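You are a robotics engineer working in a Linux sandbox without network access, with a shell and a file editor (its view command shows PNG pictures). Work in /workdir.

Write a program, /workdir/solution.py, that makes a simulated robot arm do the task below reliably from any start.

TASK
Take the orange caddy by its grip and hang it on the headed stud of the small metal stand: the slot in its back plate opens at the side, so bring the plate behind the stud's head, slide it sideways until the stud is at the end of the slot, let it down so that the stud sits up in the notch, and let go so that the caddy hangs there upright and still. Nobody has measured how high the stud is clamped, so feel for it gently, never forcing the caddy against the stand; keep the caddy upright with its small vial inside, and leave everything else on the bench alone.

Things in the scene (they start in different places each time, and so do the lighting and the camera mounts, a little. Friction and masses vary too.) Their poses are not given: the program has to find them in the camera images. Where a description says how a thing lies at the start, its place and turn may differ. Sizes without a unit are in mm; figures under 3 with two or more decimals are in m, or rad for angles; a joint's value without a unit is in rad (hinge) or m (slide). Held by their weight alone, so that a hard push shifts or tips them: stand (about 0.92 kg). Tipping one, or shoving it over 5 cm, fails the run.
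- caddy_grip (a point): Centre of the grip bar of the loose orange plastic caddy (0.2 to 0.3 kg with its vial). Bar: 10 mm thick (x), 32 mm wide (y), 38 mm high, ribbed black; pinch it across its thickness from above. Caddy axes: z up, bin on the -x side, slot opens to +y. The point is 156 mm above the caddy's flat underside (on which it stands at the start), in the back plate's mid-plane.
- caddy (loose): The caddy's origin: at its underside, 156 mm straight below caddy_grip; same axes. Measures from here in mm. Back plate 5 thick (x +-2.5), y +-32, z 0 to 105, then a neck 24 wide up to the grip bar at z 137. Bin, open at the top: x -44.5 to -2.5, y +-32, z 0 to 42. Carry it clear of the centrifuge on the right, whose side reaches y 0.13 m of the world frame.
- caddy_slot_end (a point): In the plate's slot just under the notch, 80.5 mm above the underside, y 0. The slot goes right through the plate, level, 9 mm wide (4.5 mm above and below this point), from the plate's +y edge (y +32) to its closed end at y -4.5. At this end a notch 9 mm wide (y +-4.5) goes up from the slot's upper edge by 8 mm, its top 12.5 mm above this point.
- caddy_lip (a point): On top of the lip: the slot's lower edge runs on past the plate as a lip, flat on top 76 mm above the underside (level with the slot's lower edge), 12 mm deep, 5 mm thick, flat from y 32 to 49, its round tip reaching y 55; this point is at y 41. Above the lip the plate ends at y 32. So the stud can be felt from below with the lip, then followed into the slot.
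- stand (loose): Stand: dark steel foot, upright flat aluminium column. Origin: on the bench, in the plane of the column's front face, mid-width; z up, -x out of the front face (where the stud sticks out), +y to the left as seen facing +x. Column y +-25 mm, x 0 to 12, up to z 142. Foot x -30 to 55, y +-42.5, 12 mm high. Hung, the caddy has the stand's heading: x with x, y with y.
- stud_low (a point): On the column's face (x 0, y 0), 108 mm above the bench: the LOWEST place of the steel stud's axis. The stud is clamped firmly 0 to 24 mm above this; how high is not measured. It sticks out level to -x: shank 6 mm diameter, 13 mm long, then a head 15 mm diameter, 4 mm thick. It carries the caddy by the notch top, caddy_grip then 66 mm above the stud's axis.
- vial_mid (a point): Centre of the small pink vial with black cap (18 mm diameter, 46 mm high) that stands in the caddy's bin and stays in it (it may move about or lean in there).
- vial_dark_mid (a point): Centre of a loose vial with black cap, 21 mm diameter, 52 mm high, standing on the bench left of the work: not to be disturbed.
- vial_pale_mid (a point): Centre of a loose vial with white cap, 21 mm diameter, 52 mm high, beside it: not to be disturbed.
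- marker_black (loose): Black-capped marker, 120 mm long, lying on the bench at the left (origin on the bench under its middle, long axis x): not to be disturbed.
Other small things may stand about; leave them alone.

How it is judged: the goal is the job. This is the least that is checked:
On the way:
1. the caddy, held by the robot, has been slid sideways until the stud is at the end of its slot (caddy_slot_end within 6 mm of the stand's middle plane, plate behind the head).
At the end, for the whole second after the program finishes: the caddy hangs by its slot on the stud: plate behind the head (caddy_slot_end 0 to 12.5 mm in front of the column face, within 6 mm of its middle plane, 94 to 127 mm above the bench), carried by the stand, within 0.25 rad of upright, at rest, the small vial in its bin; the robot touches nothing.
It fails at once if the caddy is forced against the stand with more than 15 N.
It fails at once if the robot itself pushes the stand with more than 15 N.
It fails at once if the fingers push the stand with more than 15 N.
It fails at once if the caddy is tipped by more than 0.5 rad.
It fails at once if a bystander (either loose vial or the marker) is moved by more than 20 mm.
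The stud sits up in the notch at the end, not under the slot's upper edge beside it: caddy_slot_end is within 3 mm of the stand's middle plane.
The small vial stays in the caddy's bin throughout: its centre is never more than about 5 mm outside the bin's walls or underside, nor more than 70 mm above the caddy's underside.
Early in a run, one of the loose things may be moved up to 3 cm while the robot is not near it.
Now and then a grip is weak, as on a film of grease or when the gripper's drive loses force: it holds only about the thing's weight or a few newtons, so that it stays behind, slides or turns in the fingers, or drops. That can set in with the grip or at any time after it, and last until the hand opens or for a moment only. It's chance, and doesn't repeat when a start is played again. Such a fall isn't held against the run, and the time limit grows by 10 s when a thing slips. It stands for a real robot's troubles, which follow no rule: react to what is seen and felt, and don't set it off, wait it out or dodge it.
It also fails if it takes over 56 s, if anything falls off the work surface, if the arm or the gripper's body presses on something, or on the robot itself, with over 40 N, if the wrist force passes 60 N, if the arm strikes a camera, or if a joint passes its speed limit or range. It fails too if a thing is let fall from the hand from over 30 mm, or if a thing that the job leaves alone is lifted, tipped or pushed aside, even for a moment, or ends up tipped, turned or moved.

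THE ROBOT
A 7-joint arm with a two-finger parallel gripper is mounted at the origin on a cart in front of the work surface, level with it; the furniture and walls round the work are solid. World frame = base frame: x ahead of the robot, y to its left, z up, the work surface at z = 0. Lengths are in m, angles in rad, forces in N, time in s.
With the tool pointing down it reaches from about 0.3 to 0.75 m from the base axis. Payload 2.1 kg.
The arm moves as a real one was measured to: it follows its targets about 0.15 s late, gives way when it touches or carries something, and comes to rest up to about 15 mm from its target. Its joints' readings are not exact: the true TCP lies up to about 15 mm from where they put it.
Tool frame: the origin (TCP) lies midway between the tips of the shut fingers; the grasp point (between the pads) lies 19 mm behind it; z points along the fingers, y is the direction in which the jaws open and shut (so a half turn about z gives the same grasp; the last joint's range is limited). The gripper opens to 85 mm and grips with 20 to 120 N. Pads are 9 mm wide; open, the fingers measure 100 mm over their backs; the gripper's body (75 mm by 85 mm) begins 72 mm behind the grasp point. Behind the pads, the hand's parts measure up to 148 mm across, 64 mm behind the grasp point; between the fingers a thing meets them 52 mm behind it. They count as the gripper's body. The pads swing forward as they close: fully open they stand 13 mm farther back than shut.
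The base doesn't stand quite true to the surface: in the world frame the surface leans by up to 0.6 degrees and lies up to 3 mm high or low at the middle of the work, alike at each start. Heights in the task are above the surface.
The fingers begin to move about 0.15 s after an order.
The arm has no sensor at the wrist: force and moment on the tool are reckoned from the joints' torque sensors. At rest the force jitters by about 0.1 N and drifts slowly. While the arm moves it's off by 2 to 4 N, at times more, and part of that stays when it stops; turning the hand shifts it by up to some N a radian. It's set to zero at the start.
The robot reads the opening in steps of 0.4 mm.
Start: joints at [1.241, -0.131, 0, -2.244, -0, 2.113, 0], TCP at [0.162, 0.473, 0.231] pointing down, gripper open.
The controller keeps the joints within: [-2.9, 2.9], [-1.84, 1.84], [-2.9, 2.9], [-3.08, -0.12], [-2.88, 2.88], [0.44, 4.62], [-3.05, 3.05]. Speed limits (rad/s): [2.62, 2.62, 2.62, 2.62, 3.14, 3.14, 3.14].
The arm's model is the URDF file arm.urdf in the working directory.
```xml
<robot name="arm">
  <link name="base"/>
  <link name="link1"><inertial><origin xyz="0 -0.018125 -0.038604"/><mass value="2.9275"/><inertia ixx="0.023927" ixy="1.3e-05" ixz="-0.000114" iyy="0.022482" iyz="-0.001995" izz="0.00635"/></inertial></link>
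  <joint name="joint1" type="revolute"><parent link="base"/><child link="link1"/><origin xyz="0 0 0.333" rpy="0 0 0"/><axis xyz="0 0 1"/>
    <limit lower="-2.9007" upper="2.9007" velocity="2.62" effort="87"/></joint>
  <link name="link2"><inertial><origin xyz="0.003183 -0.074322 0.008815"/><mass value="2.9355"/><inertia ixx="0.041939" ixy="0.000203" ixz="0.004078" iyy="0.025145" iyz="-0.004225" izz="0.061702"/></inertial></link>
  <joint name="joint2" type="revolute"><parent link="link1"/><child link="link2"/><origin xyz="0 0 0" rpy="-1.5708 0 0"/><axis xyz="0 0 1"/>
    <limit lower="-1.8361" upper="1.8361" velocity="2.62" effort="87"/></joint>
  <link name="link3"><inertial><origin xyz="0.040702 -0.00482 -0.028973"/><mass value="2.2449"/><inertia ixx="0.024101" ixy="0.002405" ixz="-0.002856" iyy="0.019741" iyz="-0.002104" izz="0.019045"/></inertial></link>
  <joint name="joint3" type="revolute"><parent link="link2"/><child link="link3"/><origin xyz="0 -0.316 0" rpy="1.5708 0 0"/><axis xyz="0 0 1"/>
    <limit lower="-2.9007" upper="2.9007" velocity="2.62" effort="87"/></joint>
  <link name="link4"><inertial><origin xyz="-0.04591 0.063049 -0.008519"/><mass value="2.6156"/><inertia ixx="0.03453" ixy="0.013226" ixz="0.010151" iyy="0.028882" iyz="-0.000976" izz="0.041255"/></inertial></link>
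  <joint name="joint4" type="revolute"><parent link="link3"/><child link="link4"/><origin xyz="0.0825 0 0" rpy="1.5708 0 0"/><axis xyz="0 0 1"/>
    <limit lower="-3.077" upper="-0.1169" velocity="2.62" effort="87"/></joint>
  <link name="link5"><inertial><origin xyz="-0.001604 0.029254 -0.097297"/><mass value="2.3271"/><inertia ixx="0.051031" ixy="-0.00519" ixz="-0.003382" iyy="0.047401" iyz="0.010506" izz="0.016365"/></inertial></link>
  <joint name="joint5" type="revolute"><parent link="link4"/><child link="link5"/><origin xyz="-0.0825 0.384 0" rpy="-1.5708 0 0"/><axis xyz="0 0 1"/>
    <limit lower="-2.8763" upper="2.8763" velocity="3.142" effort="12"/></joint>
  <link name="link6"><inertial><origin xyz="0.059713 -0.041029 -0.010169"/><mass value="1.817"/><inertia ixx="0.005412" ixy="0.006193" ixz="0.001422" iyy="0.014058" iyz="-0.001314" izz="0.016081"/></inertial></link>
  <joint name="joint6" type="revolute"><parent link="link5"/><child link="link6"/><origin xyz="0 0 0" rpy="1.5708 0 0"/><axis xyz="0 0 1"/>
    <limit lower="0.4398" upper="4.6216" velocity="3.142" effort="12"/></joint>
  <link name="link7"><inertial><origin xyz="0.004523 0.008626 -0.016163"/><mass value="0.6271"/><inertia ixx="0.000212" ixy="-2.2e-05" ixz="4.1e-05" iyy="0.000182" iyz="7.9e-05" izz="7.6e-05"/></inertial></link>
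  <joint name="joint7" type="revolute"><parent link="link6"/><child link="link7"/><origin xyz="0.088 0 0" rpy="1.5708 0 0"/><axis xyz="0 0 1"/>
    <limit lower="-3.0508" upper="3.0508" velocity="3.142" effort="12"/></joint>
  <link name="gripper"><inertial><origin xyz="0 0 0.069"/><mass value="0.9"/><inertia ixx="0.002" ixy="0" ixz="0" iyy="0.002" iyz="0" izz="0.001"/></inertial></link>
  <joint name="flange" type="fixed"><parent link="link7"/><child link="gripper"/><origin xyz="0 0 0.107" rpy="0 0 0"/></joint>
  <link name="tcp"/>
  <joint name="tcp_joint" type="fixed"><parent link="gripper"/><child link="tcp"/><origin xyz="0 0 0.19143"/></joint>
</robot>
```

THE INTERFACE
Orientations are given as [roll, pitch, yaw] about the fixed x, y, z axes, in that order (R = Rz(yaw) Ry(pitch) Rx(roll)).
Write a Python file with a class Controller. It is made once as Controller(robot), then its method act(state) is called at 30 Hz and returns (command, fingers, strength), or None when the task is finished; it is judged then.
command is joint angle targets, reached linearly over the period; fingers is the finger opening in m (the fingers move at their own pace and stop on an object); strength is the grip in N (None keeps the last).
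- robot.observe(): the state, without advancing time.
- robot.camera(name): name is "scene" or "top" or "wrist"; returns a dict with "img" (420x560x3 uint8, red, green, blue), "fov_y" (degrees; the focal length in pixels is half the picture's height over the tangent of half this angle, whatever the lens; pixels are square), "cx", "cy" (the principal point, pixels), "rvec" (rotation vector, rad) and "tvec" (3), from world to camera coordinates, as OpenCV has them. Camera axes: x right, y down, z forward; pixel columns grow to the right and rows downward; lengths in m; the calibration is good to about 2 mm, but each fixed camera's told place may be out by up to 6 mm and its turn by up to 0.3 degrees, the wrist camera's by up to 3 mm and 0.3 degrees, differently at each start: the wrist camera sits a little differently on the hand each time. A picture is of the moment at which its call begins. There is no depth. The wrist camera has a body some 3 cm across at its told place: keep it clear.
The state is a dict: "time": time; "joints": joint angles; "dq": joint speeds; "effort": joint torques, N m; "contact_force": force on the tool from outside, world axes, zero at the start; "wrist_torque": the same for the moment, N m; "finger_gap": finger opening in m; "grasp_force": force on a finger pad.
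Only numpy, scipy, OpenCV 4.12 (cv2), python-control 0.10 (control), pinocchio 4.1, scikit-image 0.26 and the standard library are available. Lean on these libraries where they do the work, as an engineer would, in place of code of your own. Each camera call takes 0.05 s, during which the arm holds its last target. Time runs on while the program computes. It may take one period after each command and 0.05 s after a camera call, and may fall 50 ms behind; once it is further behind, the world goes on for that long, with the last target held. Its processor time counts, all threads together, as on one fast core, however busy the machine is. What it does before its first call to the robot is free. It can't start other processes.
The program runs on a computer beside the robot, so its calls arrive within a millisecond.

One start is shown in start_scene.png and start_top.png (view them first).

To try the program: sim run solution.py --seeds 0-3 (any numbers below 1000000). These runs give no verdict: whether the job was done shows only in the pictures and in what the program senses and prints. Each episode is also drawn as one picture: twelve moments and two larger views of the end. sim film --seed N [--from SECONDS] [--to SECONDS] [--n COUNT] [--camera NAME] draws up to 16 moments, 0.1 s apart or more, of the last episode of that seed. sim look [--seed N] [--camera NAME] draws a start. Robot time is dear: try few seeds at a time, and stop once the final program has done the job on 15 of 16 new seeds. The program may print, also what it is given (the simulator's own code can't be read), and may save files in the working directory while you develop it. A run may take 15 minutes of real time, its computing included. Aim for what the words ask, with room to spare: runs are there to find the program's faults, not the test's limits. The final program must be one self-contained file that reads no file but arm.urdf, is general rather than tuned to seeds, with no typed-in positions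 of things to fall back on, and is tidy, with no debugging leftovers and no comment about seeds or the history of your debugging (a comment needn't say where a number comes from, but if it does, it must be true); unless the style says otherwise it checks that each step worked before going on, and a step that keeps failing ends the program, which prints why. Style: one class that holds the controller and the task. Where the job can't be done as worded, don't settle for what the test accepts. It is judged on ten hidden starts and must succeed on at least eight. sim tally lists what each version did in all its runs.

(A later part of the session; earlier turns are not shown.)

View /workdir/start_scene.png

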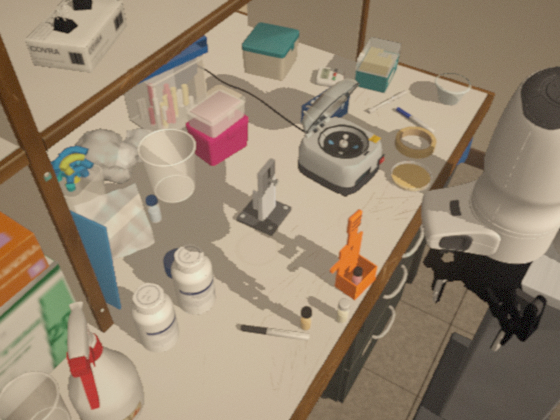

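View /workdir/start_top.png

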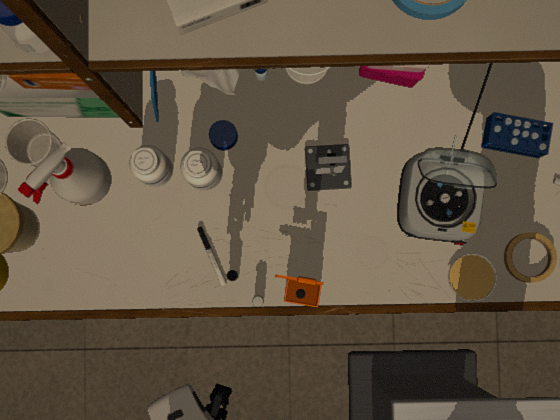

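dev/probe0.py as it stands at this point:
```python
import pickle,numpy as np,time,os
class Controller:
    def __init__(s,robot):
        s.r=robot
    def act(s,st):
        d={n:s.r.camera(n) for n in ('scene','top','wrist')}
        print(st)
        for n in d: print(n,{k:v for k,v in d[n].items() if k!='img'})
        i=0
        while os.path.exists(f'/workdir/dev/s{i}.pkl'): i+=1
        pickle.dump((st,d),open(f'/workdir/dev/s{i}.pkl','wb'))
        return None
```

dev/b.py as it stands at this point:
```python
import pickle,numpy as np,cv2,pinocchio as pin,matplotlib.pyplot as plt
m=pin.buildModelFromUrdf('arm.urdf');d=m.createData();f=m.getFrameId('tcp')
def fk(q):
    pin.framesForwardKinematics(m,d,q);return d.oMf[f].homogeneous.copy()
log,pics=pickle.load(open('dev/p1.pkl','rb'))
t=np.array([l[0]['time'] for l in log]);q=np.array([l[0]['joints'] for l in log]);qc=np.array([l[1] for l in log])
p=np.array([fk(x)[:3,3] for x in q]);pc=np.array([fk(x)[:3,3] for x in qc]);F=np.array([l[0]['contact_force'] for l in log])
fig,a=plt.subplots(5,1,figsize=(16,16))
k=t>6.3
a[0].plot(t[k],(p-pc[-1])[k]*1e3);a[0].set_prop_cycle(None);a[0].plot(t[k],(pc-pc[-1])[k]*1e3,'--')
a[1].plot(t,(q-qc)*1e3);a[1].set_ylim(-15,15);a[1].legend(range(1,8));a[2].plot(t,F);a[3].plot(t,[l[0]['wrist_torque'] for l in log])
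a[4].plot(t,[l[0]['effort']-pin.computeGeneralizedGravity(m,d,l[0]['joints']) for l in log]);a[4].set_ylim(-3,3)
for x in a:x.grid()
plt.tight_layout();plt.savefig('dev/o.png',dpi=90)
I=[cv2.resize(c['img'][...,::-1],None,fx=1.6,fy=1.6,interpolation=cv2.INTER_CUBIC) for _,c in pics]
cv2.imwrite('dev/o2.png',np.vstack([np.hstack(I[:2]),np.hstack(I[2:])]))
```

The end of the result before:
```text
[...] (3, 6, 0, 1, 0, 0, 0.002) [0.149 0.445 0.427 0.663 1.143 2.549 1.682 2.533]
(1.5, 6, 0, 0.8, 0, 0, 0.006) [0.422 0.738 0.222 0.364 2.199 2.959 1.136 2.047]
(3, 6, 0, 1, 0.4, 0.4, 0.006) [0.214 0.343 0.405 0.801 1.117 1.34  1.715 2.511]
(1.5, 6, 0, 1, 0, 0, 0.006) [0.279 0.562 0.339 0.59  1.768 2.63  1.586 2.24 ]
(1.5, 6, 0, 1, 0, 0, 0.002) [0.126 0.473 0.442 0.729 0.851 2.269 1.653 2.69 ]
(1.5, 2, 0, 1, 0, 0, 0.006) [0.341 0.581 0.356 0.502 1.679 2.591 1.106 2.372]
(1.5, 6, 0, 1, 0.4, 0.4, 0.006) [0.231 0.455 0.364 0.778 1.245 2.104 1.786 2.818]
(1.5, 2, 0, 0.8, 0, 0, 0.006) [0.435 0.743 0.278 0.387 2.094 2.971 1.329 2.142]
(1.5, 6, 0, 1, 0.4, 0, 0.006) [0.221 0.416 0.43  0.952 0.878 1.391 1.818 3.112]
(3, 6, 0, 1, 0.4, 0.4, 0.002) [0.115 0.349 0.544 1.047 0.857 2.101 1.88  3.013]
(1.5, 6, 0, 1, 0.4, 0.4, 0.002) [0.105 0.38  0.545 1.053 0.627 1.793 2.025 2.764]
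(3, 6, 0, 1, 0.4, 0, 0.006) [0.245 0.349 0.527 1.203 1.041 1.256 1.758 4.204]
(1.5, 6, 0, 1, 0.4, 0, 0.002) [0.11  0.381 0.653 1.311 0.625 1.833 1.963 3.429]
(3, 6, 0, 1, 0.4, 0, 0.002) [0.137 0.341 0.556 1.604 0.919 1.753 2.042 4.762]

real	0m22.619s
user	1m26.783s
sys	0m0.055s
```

```bash
cd /workdir; rm dev/s?.pkl; mkdir -p dev/starts; cat > dev/probe0.py <<'E'
import pickle
class Controller:
    def __init__(s,robot):
        s.r=robot
    def act(s,st):
        d={n:s.r.camera(n) for n in ('scene','top')}
        k='%05d'%int(abs(d['top']['tvec'][0])*1e7%1e5);print(k)
        pickle.dump(d,open(f'/workdir/dev/starts/{k}.pkl','wb'))
E
sim run dev/probe0.py --seeds 0-19 | grep -v -e peaks -e printed | paste - - | awk '/^seed/{sub(":","",$2); print $2,$NF}' | while read s k; do mv dev/starts/$k.pkl dev/starts/s$s.pkl; done; ls dev/starts
python - <<'E'
import pickle,cv2,numpy as np
log,pics=pickle.load(open('dev/p1.pkl','rb'))
a=cv2.resize(pics[2][1]['img'][40:200,330:530,::-1],None,fx=6,fy=6,interpolation=cv2.INTER_CUBIC)
cv2.imwrite('dev/o2.png',cv2.convertScaleAbs(a,alpha=1.5))
T=[]
for i in range(20):
    c=pickle.load(open(f'dev/starts/s{i}.pkl','rb'))['top']
    X,Y=np.meshgrid(np.arange(.68,.32,-.001),np.arange(.52,.12,-.001),indexing='ij')
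    p=np.stack([X,Y,0*X+.03],-1)@cv2.Rodrigues(c['rvec'])[0].T+c['tvec'];f=210/np.tan(np.radians(c['fov_y']/2))
    T.append(cv2.remap(c['img'][...,::-1],(p[...,0]/p[...,2]*f+c['cx']).astype('f'),(p[...,1]/p[...,2]*f+c['cy']).astype('f'),1)[:360,:400])
cv2.imwrite('dev/o.png',np.vstack([np.hstack(T[i:i+5]) for i in range(0,20,5)]))
E
```

View /workdir/dev/o.png

View /workdir/dev/o2.png

```text
s0.pkl
s1.pkl
s10.pkl
s11.pkl
s12.pkl
s13.pkl
s14.pkl
s15.pkl
s16.pkl
s17.pkl
s18.pkl
s19.pkl
s2.pkl
s3.pkl
s4.pkl
s5.pkl
s6.pkl
s7.pkl
s8.pkl
s9.pkl
```

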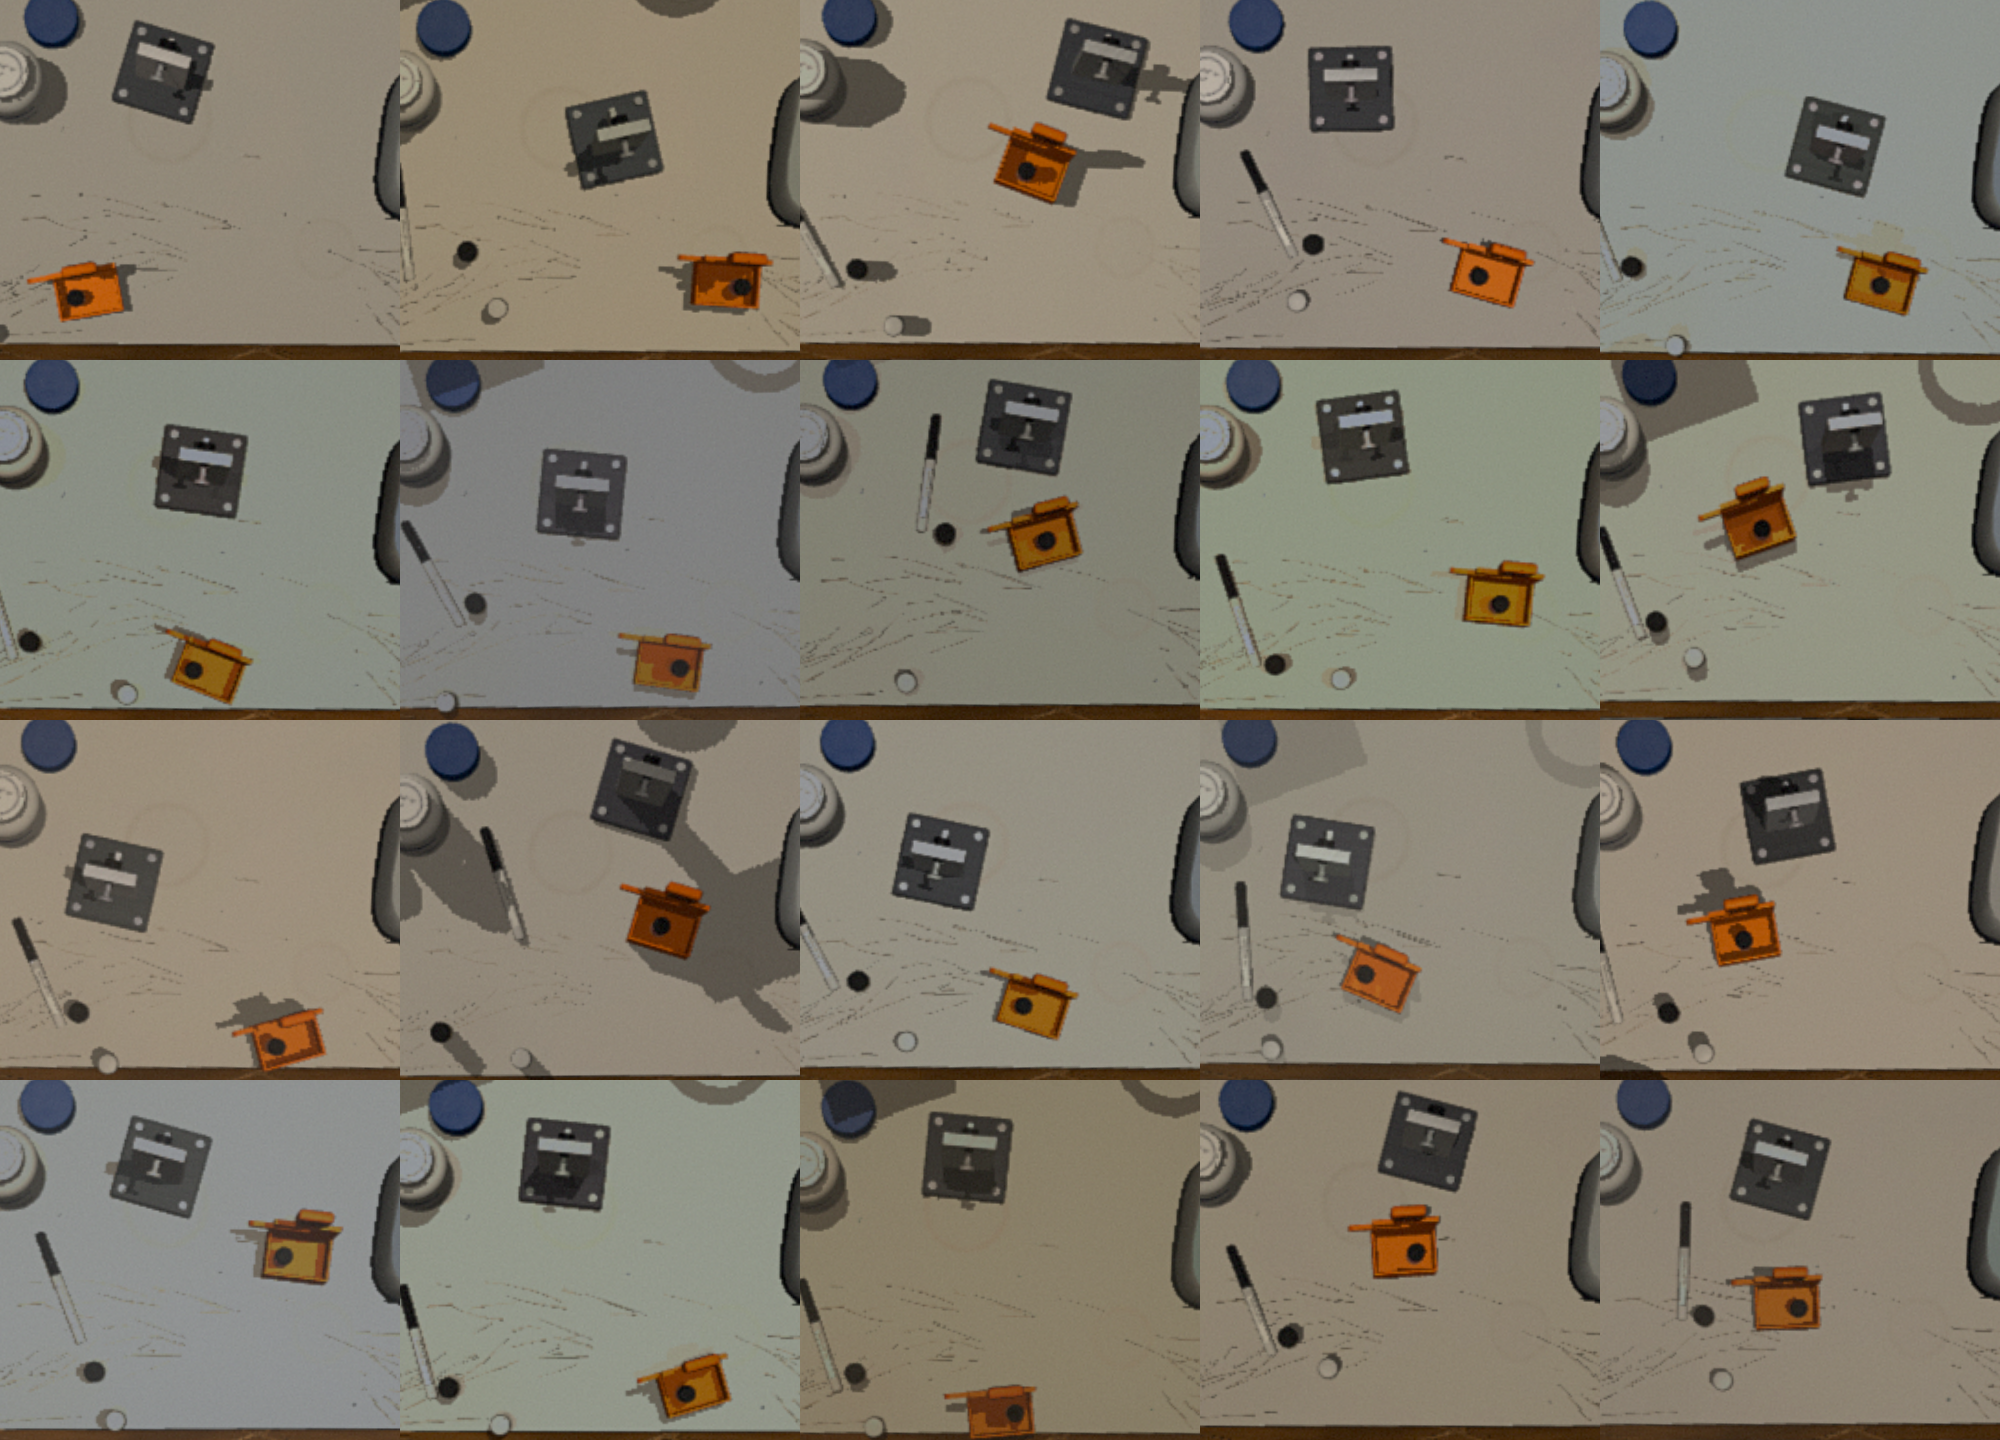

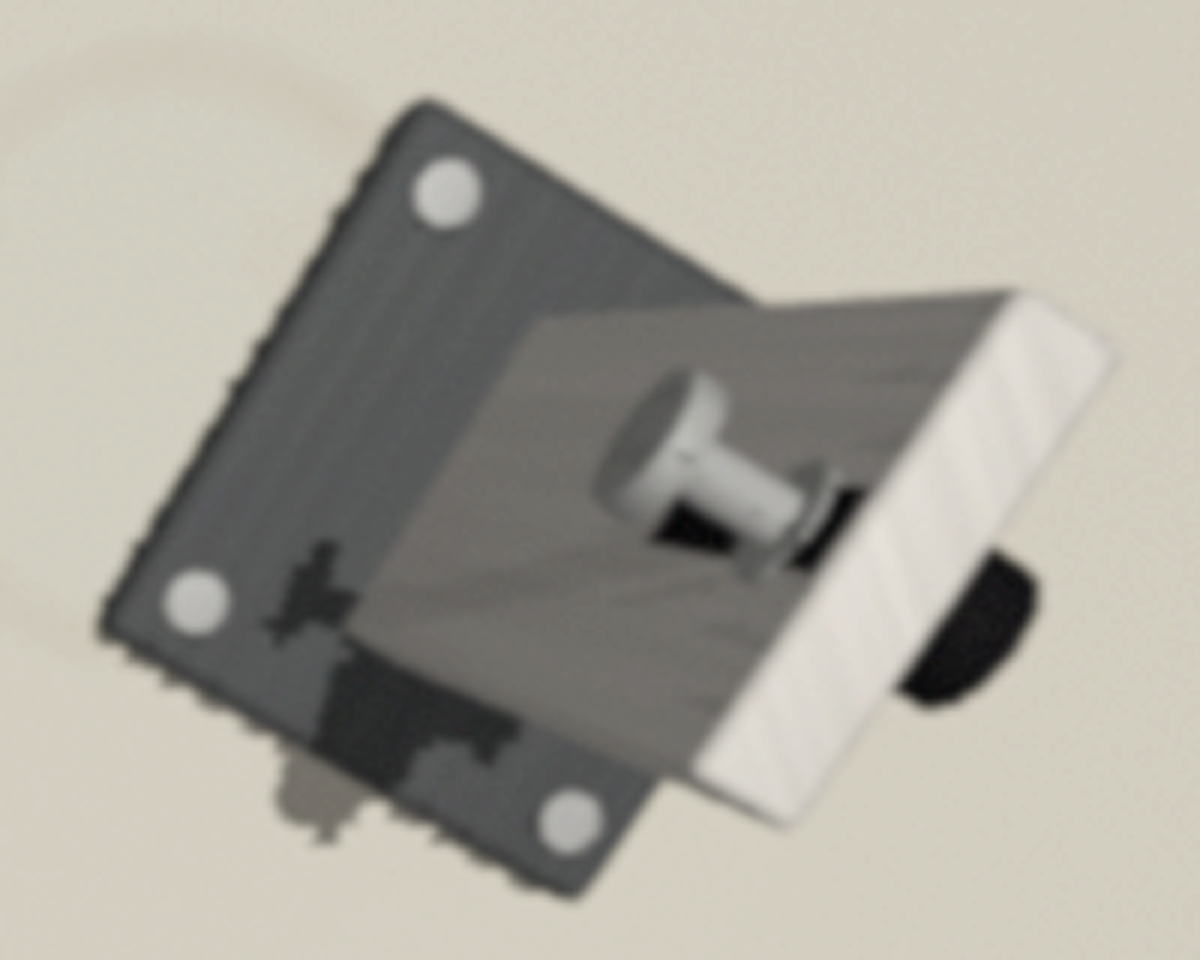

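```bash
cd /workdir; cat > dev/head.py <<'E'
"""Hang the orange caddy on the stand's stud.

The top camera finds caddy and stand roughly.  The wrist camera then fits their
edge models, so that both are known in the frame of the joint readings and the
arm's and the camera's errors cancel.  The stud's height is felt with the lip.
"""
from collections import deque
from itertools import product
from types import SimpleNamespace

import cv2
import numpy as np
import pinocchio as pin

MM = 1e-3
PERIOD = 1 / 30

# Shapes, as boxes (x0, x1, y0, y1, z0, z1) in mm in each thing's own frame.
CADDY_BOXES = MM * np.array([
    (-44.5, 2.5, -32, 32, 0, 42),     # bin
    (-2.5, 2.5, -32, 32, 42, 76),     # plate under the slot
    (-2.5, 2.5, -32, -4.5, 76, 85),   # plate beside the slot
    (-2.5, 2.5, -32, 32, 85, 105),    # plate over the slot
    (-2.5, 2.5, 32, 54, 64, 76),      # lip
    (-2.5, 2.5, -12, 12, 105, 137),   # neck
    (-5, 5, -16, 16, 137, 175)])      # grip bar
STAND_BOXES = MM * np.array([
    (-30, 55, -42.5, 42.5, 0, 12),    # foot
    (0, 12, -25, 25, 12, 142)])       # column
SCREWS = MM * np.array([(x, y, 13) for x in (-20, 45) for y in (-32.5, 32.5)])
SCREW_RADIUS = 4.5 * MM
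GRIP = MM * np.array([0, 0, 156])
SLOT_END = MM * np.array([0, 0, 80.5])
PAD_DEPTH = 19 * MM                   # grasp point behind the TCP
WORK_X, WORK_Y = (0.30, 0.70), (0.13, 0.55)

# The arm behaves as a damped spring to its targets, part in the joints and part
# at the flange, with dry friction in each joint (fitted to free motions).
JOINT_STIFFNESS = np.array([40, 30, 50, 25, 35, 25, 10.0])
JOINT_DAMPING = np.array([4.5, 6.3, 5.2, 5.3, 3.2, 2.2, 1.0])
FLANGE_STIFFNESS = np.array([610, 610, 610, 12.4, 12.4, 12.4])
FLANGE_DAMPING = np.array([30, 30, 30, 1.8, 1.8, 1.8])
JOINT_FRICTION = np.array([0.72, 1.03, 0.62, 0.85, 0.8, 0.87, 0.45])
ARM_DELAY = 0.1
IK_JOINTS = [0, 1, 3, 4, 5, 6]        # joint 3 stays at zero


class Controller:
E
cat > dev/geom.py <<'E'
    # ------------------------------------------------------------------ geometry

    @staticmethod
    def pose(xyz=(0, 0, 0), rpy=(0, 0, 0)):
        T = np.eye(4)
        T[:3, :3], T[:3, 3] = pin.rpy.rpyToMatrix(*map(float, rpy)), xyz
        return T

    @staticmethod
    def apply(T, points):
        return points @ T[:3, :3].T + T[:3, 3]

    @staticmethod
    def heading(T):
        return np.arctan2(T[1, 0], T[0, 0])

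    @staticmethod
    def tilt(T):
        return np.arccos(min(T[2, 2], 1.0))

    @classmethod
    def nudge(cls, T, step, centre):
        """T shifted by step[:3] and turned by step[3:] about centre, in its own axes."""
        D = np.eye(4)
        D[:3, :3] = pin.exp3(np.asarray(step[3:], float))
        D[:3, 3] = centre - D[:3, :3] @ centre + step[:3]
        return T @ D

    @classmethod
    def difference(cls, A, B, centre):
        """The nudge that takes A to B."""
        D = np.linalg.solve(A, B)
        return np.r_[cls.apply(D, centre) - centre, pin.log3(D[:3, :3])]

E
cat > dev/vision.py <<'E'
    # -------------------------------------------------------------------- vision

    @staticmethod
    def box_edges(boxes):
        """Points along the boxes' edges, and the edges' directions."""
        points, directions = [], []
        for box, axis in product(boxes.reshape(-1, 3, 2), range(3)):
            along = np.arange(box[axis, 0] + 2 * MM, box[axis, 1] - 1.4 * MM, 2.5 * MM)
            for corner in product(*np.delete(box, axis, 0)):
                points += [np.insert(corner, axis, s) for s in along]
                directions += [np.eye(3)[axis]] * len(along)
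        return np.array(points), np.array(directions)

    @classmethod
    def caddy_shape(cls):
        points, directions = cls.box_edges(CADDY_BOXES)
        return SimpleNamespace(points=points, directions=directions, centre=GRIP,
                               outline=cls.caddy_outline, channel="orange", faintest=5.0)

    @classmethod
    def stand_shape(cls):
        """Edges of the foot's top, the screws and the column; darker = 0 where not known."""
        foot, foot_dirs = cls.box_edges(STAND_BOXES[:1])
        top = foot[:, 2] == STAND_BOXES[0, 5]
        foot, foot_dirs = foot[top], foot_dirs[top]
        inward = (STAND_BOXES[0].reshape(3, 2).mean(1) - foot) * (1 - foot_dirs) * (1, 1, 0)
        column, column_dirs = cls.box_edges(STAND_BOXES[1:])
        keep = (column[:, 2] == STAND_BOXES[1, 5]) | (
            (column[:, 2] > 0.07) & (column[:, 0] == 0) & (np.arange(len(column)) % 2 == 0))
        column, column_dirs = column[keep], column_dirs[keep]
        angles = np.tile(np.arange(16) * np.pi / 8, len(SCREWS))
        radial = np.c_[np.cos(angles), np.sin(angles), 0 * angles]
        return SimpleNamespace(
            points=np.r_[foot, np.repeat(SCREWS, 16, 0) + SCREW_RADIUS * radial, column],
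            directions=np.r_[foot_dirs, np.cross(radial, (0, 0, 1)), column_dirs],
            darker=np.r_[inward, radial, 0 * column], centre=MM * np.array([0, 0, 80]),
            outline=cls.stand_outline, channel="grey", faintest=2.0)

    @staticmethod
    def ray_hits(eye, points, boxes, reach):
        """Whether the rays from eye meet a box within reach times the way to the points."""
        slope = 1 / (points - eye + 1e-12).T[:, None, :]
        low = (boxes[:, 0::2] - eye).T[:, :, None] * slope
        high = (boxes[:, 1::2] - eye).T[:, :, None] * slope
        enter, leave = np.minimum(low, high).max(0), np.maximum(low, high).min(0)
        return ((enter < leave) & (enter < reach)).any(0)

    @classmethod
    def caddy_outline(cls, shape, eye):
        """Silhouette points, the way in which orange fades at each, and that this is known."""
        across = np.cross(shape.directions, shape.points - eye)
        across /= np.linalg.norm(across, axis=1, keepdims=True)
        left, right = (cls.ray_hits(eye, shape.points + side * across, CADDY_BOXES, np.inf)
                       for side in (0.1 * MM, -0.1 * MM))
        seen = left != right
        across[left] *= -1
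        return shape.points[seen], across[seen], np.ones(seen.sum(), bool)

    @classmethod
    def stand_outline(cls, shape, eye):
        """Visible edge points, the way across each to its darker side, and where that is known."""
        across = np.cross(shape.directions, shape.points - eye)
        across /= np.linalg.norm(across, axis=1, keepdims=True)
        side = np.sum(across * shape.darker, axis=1)
        across[side < 0] *= -1
        seen = ~cls.ray_hits(eye, shape.points, STAND_BOXES, 0.995)
        return shape.points[seen], across[seen], side[seen] != 0

    @classmethod
    def make_view(cls, picture):
        """A picture's geometry, its brightness and how orange it is beside the bench's tint."""
        red, green, blue = cv2.split(picture["img"].astype(np.float32))
        tint = np.median((red[::8, ::8] + 1) / (blue[::8, ::8] + 1))
        from_world = cls.pose(picture["tvec"])
        from_world[:3, :3] = cv2.Rodrigues(np.asarray(picture["rvec"], float))[0]
        grey = (red + green + blue) / 3
        return SimpleNamespace(
            grey=grey, orange=np.maximum(red - float(tint) * blue, 0), from_world=from_world,
            focal=len(red) / 2 / np.tan(np.radians(picture["fov_y"]) / 2),
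            principal=np.array([picture["cx"], picture["cy"]]))

    @classmethod
    def project(cls, view, points):
        local = cls.apply(view.from_world, points)
        return view.focal * local[..., :2] / local[..., 2:] + view.principal

    @staticmethod
    def sample(image, pixels):
        return cv2.remap(image, pixels.astype(np.float32), None, cv2.INTER_LINEAR,
                         borderMode=cv2.BORDER_REPLICATE)

    def edges_in_view(self, shape, view, T):
        """The shape's edge points that fall in the picture, with pixels and normals there."""
        eye = np.linalg.inv(view.from_world @ T)[:3, 3]
        points, across, signed = shape.outline(shape, eye)
        pixels = self.project(view, self.apply(T, points))
        normals = self.project(view, self.apply(T, points + 0.1 * MM * across)) - pixels
        normals /= np.linalg.norm(normals, axis=1, keepdims=True)
        inside = np.all((pixels > 4) & (pixels < np.array(view.grey.shape[::-1]) - 5), axis=1)
        return points[inside], pixels[inside], normals[inside], signed[inside]

    def search(self, shape, view, T, reach, headings):
        """The shift and turn of T on the bench whose edges best match the picture's."""
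        image = cv2.GaussianBlur(getattr(view, shape.channel), (0, 0), 1.5)
        gradient = cv2.merge([cv2.Sobel(image, -1, *order, scale=1 / 8) for order in ((1, 0), (0, 1))])
        steps = np.arange(-reach, reach + MM, 2.5 * MM)
        shifts = np.array(list(product(steps, steps, [0])))
        best_score, best = -np.inf, T
        for turn in headings:
            turned = T @ self.pose(rpy=(0, 0, turn))
            points, _, normals, signed = (a[::3] for a in self.edges_in_view(shape, view, turned))
            if len(points) < 10:
                continue
            pixels = self.project(view, self.apply(turned, points) + shifts[:, None])
            fall = -np.einsum("spk,pk->sp", self.sample(gradient, pixels), normals)
            scores = np.tanh(np.where(signed, fall, abs(fall)) / (2 * shape.faintest)).mean(1)
            if scores.max() > best_score:
                best_score, best = scores.max(), self.pose(shifts[scores.argmax()]) @ turned
        return best

    def fit(self, shape, view, prior, sigma, start=None, radii=(5, 3, 2)):
        """Pose that lays the shape's edges on the picture's, and the share of them that match.

        sigma is how far the pose may be from prior (shift, then turn, in its own axes).
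        """
        T = prior if start is None else start
        stiffness = 1 / np.square(sigma)
        for radius in radii:
            points, pixels, normals, signed = self.edges_in_view(shape, view, T)
            if len(points) < 30:
                return T, 0.0
            offsets = np.arange(-radius - 1.5, radius + 1.6, 0.5)
            rays = pixels[:, None] + offsets[:, None] * normals[:, None]
            profile = self.sample(getattr(view, shape.channel), rays)
            fall = (profile[:, :-4] - profile[:, 4:]) / 2
            fall = np.where(signed[:, None], fall, abs(fall))
            offsets = offsets[2:-2]
            before, peak, after = fall[:, :-2], fall[:, 1:-1], fall[:, 2:]
            merit = np.sqrt(np.maximum(peak, 0)) * np.exp(-0.5 * (offsets[1:-1] / radius) ** 2)
            merit *= (peak >= before) & (peak > after) & (peak > shape.faintest)
            at = np.arange(len(points)), merit.argmax(1)
            found = merit[at] > 0
            bend = np.minimum(before[at] - 2 * peak[at] + after[at], -1e-6)
            error = np.where(found, offsets[1:-1][at[1]] + (before[at] - after[at]) / bend / 4, 0)
            moved = [self.apply(self.nudge(T, step, shape.centre), points) for step in 1e-5 * np.eye(6)]
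            J = np.einsum("spk,pk->ps", self.project(view, np.array(moved)) - pixels, normals) / 1e-5
            pull = stiffness * self.difference(T, prior, shape.centre)
            step = np.zeros(6)
            for scale in np.geomspace(radius, radius / 5, 5):
                weight = found / (1 + ((error - J @ step) / scale) ** 2)
                step = np.linalg.solve((J.T * weight) @ J + np.diag(stiffness), J.T @ (weight * error) + pull)
            T = self.nudge(T, step, shape.centre)
        return T, np.mean(found & (abs(error - J @ step) < 1))

    def bench_map(self, view, channel, height, cell=2 * MM):
        """The work area seen straight from above at a height, and each cell's place."""
        x, y = np.meshgrid(np.arange(*WORK_X, cell), np.arange(*WORK_Y, cell), indexing="ij")
        places = np.dstack([x, y, np.full_like(x, height)])
        return self.sample(getattr(view, channel), self.project(view, places)), places

    def spot_caddy(self, view):
        """Rough pose of the caddy standing on the bench, from the top camera."""
        orange, places = self.bench_map(view, "orange", CADDY_BOXES[0, 5])
        spot = places.reshape(-1, 3)[cv2.blur(orange, (28, 22)).argmax()]
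        guess = self.pose((spot[0] - CADDY_BOXES[0, :2].mean(), spot[1], 0))
        guess = self.search(self.caddy_model, view, guess, 15 * MM, np.arange(-0.75, 0.8, 0.125))
        return self.fit(self.caddy_model, view, guess, ON_BENCH, radii=(3, 2))

    def spot_stand(self, view):
        """Rough pose of the stand, whose foot is a dark square, from the top camera."""
        grey, places = self.bench_map(view, "grey", STAND_BOXES[0, 5])
        grey = np.log(grey + 10)
        x, y = 2 * MM * np.mgrid[-30:31, -30:31]
        matches = []
        for turn in np.arange(-0.75, 0.8, 0.125):
            c, s = np.cos(turn), np.sin(turn)
            outside = np.maximum(abs(c * x + s * y), abs(c * y - s * x)) > STAND_BOXES[0, 3]
            match = cv2.matchTemplate(grey, outside.astype(np.float32), cv2.TM_CCOEFF_NORMED)
            _, score, _, (column, row) = cv2.minMaxLoc(match)
            matches.append((score, turn, row + 30, column + 30))
        _, turn, row, column = max(matches)
        guess = self.pose(places[row, column] * (1, 1, 0), (0, 0, turn))
        guess = guess @ self.pose((-STAND_BOXES[0, :2].mean(), 0, 0))
        return self.fit(self.stand_model, view, guess, ON_BENCH, radii=(3, 2))

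E
cat > dev/vt.py <<'E'
import pickle,time
exec(open('dev/head.py').read().replace('class Controller:','ON_BENCH=np.array([.02,.02,.0005,.002,.002,.2])\nclass Controller:')+open('dev/geom.py').read()+open('dev/vision.py').read())
np.set_printoptions(precision=4,suppress=True,linewidth=150)
C=Controller();C.caddy_model=C.caddy_shape();C.stand_model=C.stand_shape()
def draw(pic,items,z=4,half=60,ctr=None):
    v=C.make_view(pic);im=cv2.resize(cv2.convertScaleAbs(pic['img'][...,::-1],alpha=1.3),None,fx=z,fy=z,interpolation=cv2.INTER_CUBIC)
    for sh,T in items:
        _,px,n,_=C.edges_in_view(sh,v,T)
        for p in px:cv2.circle(im,tuple(np.round((p+.5)*z-.5).astype(int)),1,(0,255,0) if sh is C.stand_model else (255,0,0),-1)
    c=px.mean(0) if ctr is None else np.array(ctr);c=(np.clip(c,half,[560-half,420-half])*z).astype(int)
    return im[c[1]-half*z:c[1]+half*z,c[0]-half*z:c[0]+half*z]
if __name__=='__main__':
  O=[]
  for i in range(20):
    p=pickle.load(open(f'dev/starts/s{i}.pkl','rb'))['top'];t=time.process_time();v=C.make_view(p)
    a,qa=C.spot_caddy(v);b,qb=C.spot_stand(v);print(i,a[:2,3],round(C.heading(a),2),round(qa,2),b[:2,3],round(C.heading(b),2),round(qb,2),C.difference(b,a,np.zeros(3))[[0,1,5]],round(time.process_time()-t,2))
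    O+=[draw(p,[(C.caddy_model,a)],3,40),draw(p,[(C.stand_model,b)],3,40)]
  cv2.imwrite('dev/o.png',np.vstack([np.hstack(O[i:i+8]) for i in range(0,40,8)]))
  log,pics=pickle.load(open('dev/p1.pkl','rb'));p=pickle.load(open(f'dev/starts/s0.pkl','rb'))['top'];b,_=C.spot_stand(C.make_view(p));O=[]
  for _,p in pics[2:]:
    v=C.make_view(p);g=C.search(C.stand_model,v,b,.03,[-.06,0,.06]);T,q=C.fit(C.stand_model,v,g,[.02,.02,.02,.02,.02,.1]);print(q,C.difference(b,T,np.zeros(3)));O.append(draw(p,[(C.stand_model,T)],5,95))
  cv2.imwrite('dev/o2.png',np.hstack(O))
E
OMP_NUM_THREADS=1 python dev/vt.py
```

View /workdir/dev/o.png

View /workdir/dev/o2.png

```text
0 [0.408  0.4364] 0.18 0.9 [0.5994 0.3606] -0.29 1.0 [-0.2051  0.0172  0.4735] 0.09
1 [0.4181 0.1922] -0.06 0.85 [0.5308 0.3025] 0.22 0.93 [-0.1342 -0.0827 -0.2786] 0.07
2 [0.5318 0.2806] -0.35 0.75 [0.6025 0.2245] -0.25 0.9 [-0.0824  0.0369 -0.1028] 0.07
3 [0.4242 0.2261] -0.25 0.79 [0.5819 0.3691] 0.02 0.96 [-0.161  -0.1392 -0.2732] 0.05
4 [0.4166 0.2323] -0.24 0.76 [0.5239 0.2872] -0.26 0.96 [-0.0896 -0.0807  0.0216] 0.06
5 [0.3889 0.3036] -0.35 0.85 [0.5595 0.3208] -0.15 0.98 [-0.1662 -0.0418 -0.2077] 0.06
6 [0.3968 0.2482] -0.12 0.85 [0.5361 0.3399] -0.09 0.98 [-0.1302 -0.1042 -0.0296] 0.05
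7 [0.5219 0.2806] 0.29 0.72 [0.6035 0.2978] -0.17 0.98 [-0.0775 -0.0309  0.4617] 0.05
8 [0.4623 0.2179] -0.07 0.69 [0.5943 0.3561] 0.13 0.95 [-0.149  -0.1197 -0.1988] 0.05
9 [0.5364 0.3695] 0.36 0.75 [0.5924 0.2732] 0.12 0.93 [-0.0439  0.1024  0.234 ] 0.05
10 [0.3803 0.236 ] 0.26 0.98 [0.5073 0.4095] -0.22 0.96 [-0.0862 -0.1969  0.4805] 0.07
11 [0.4954 0.2491] -0.28 0.71 [0.6022 0.2812] -0.29 0.97 [-0.0934 -0.0609  0.0042] 0.07
12 [0.4128 0.2798] -0.29 0.8 [0.5285 0.3824] -0.2 0.97 [-0.0924 -0.1239 -0.0852] 0.06
13 [0.441  0.3326] -0.39 0.86 [0.5278 0.3954] -0.16 0.95 [-0.0758 -0.0757 -0.2289] 0.07
14 [0.4854 0.3791] 0.2 0.87 [0.5746 0.3303] 0.18 0.98 [-0.0792  0.0638  0.0204] 0.05
15 [0.5276 0.219 ] -0.08 0.61 [0.5847 0.3627] -0.27 0.98 [-0.0162 -0.1538  0.1921] 0.06
16 [0.394  0.2311] 0.28 0.87 [0.5875 0.3571] -0.11 0.99 [-0.1791 -0.1458  0.3903] 0.06
17 [0.3685 0.3211] 0.08 0.98 [0.5938 0.3541] -0.1 0.96 [-0.2209 -0.0555  0.1817] 0.07
18 [0.5323 0.3179] 0.08 0.73 [0.6104 0.295 ] -0.26 0.98 [-0.0813  0.0025  0.3363] 0.08
19 [0.4774 0.3344] 0.05 0.8 [0.582  0.3432] -0.27 0.99 [-0.0987 -0.0359  0.3128] 0.07
0.7853881278538812 [ 0.0162 -0.0166  0.0087  0.0092 -0.0159 -0.004 ]
0.7772727272727272 [ 0.0163 -0.0168  0.0086  0.0084 -0.0155 -0.0035]
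```

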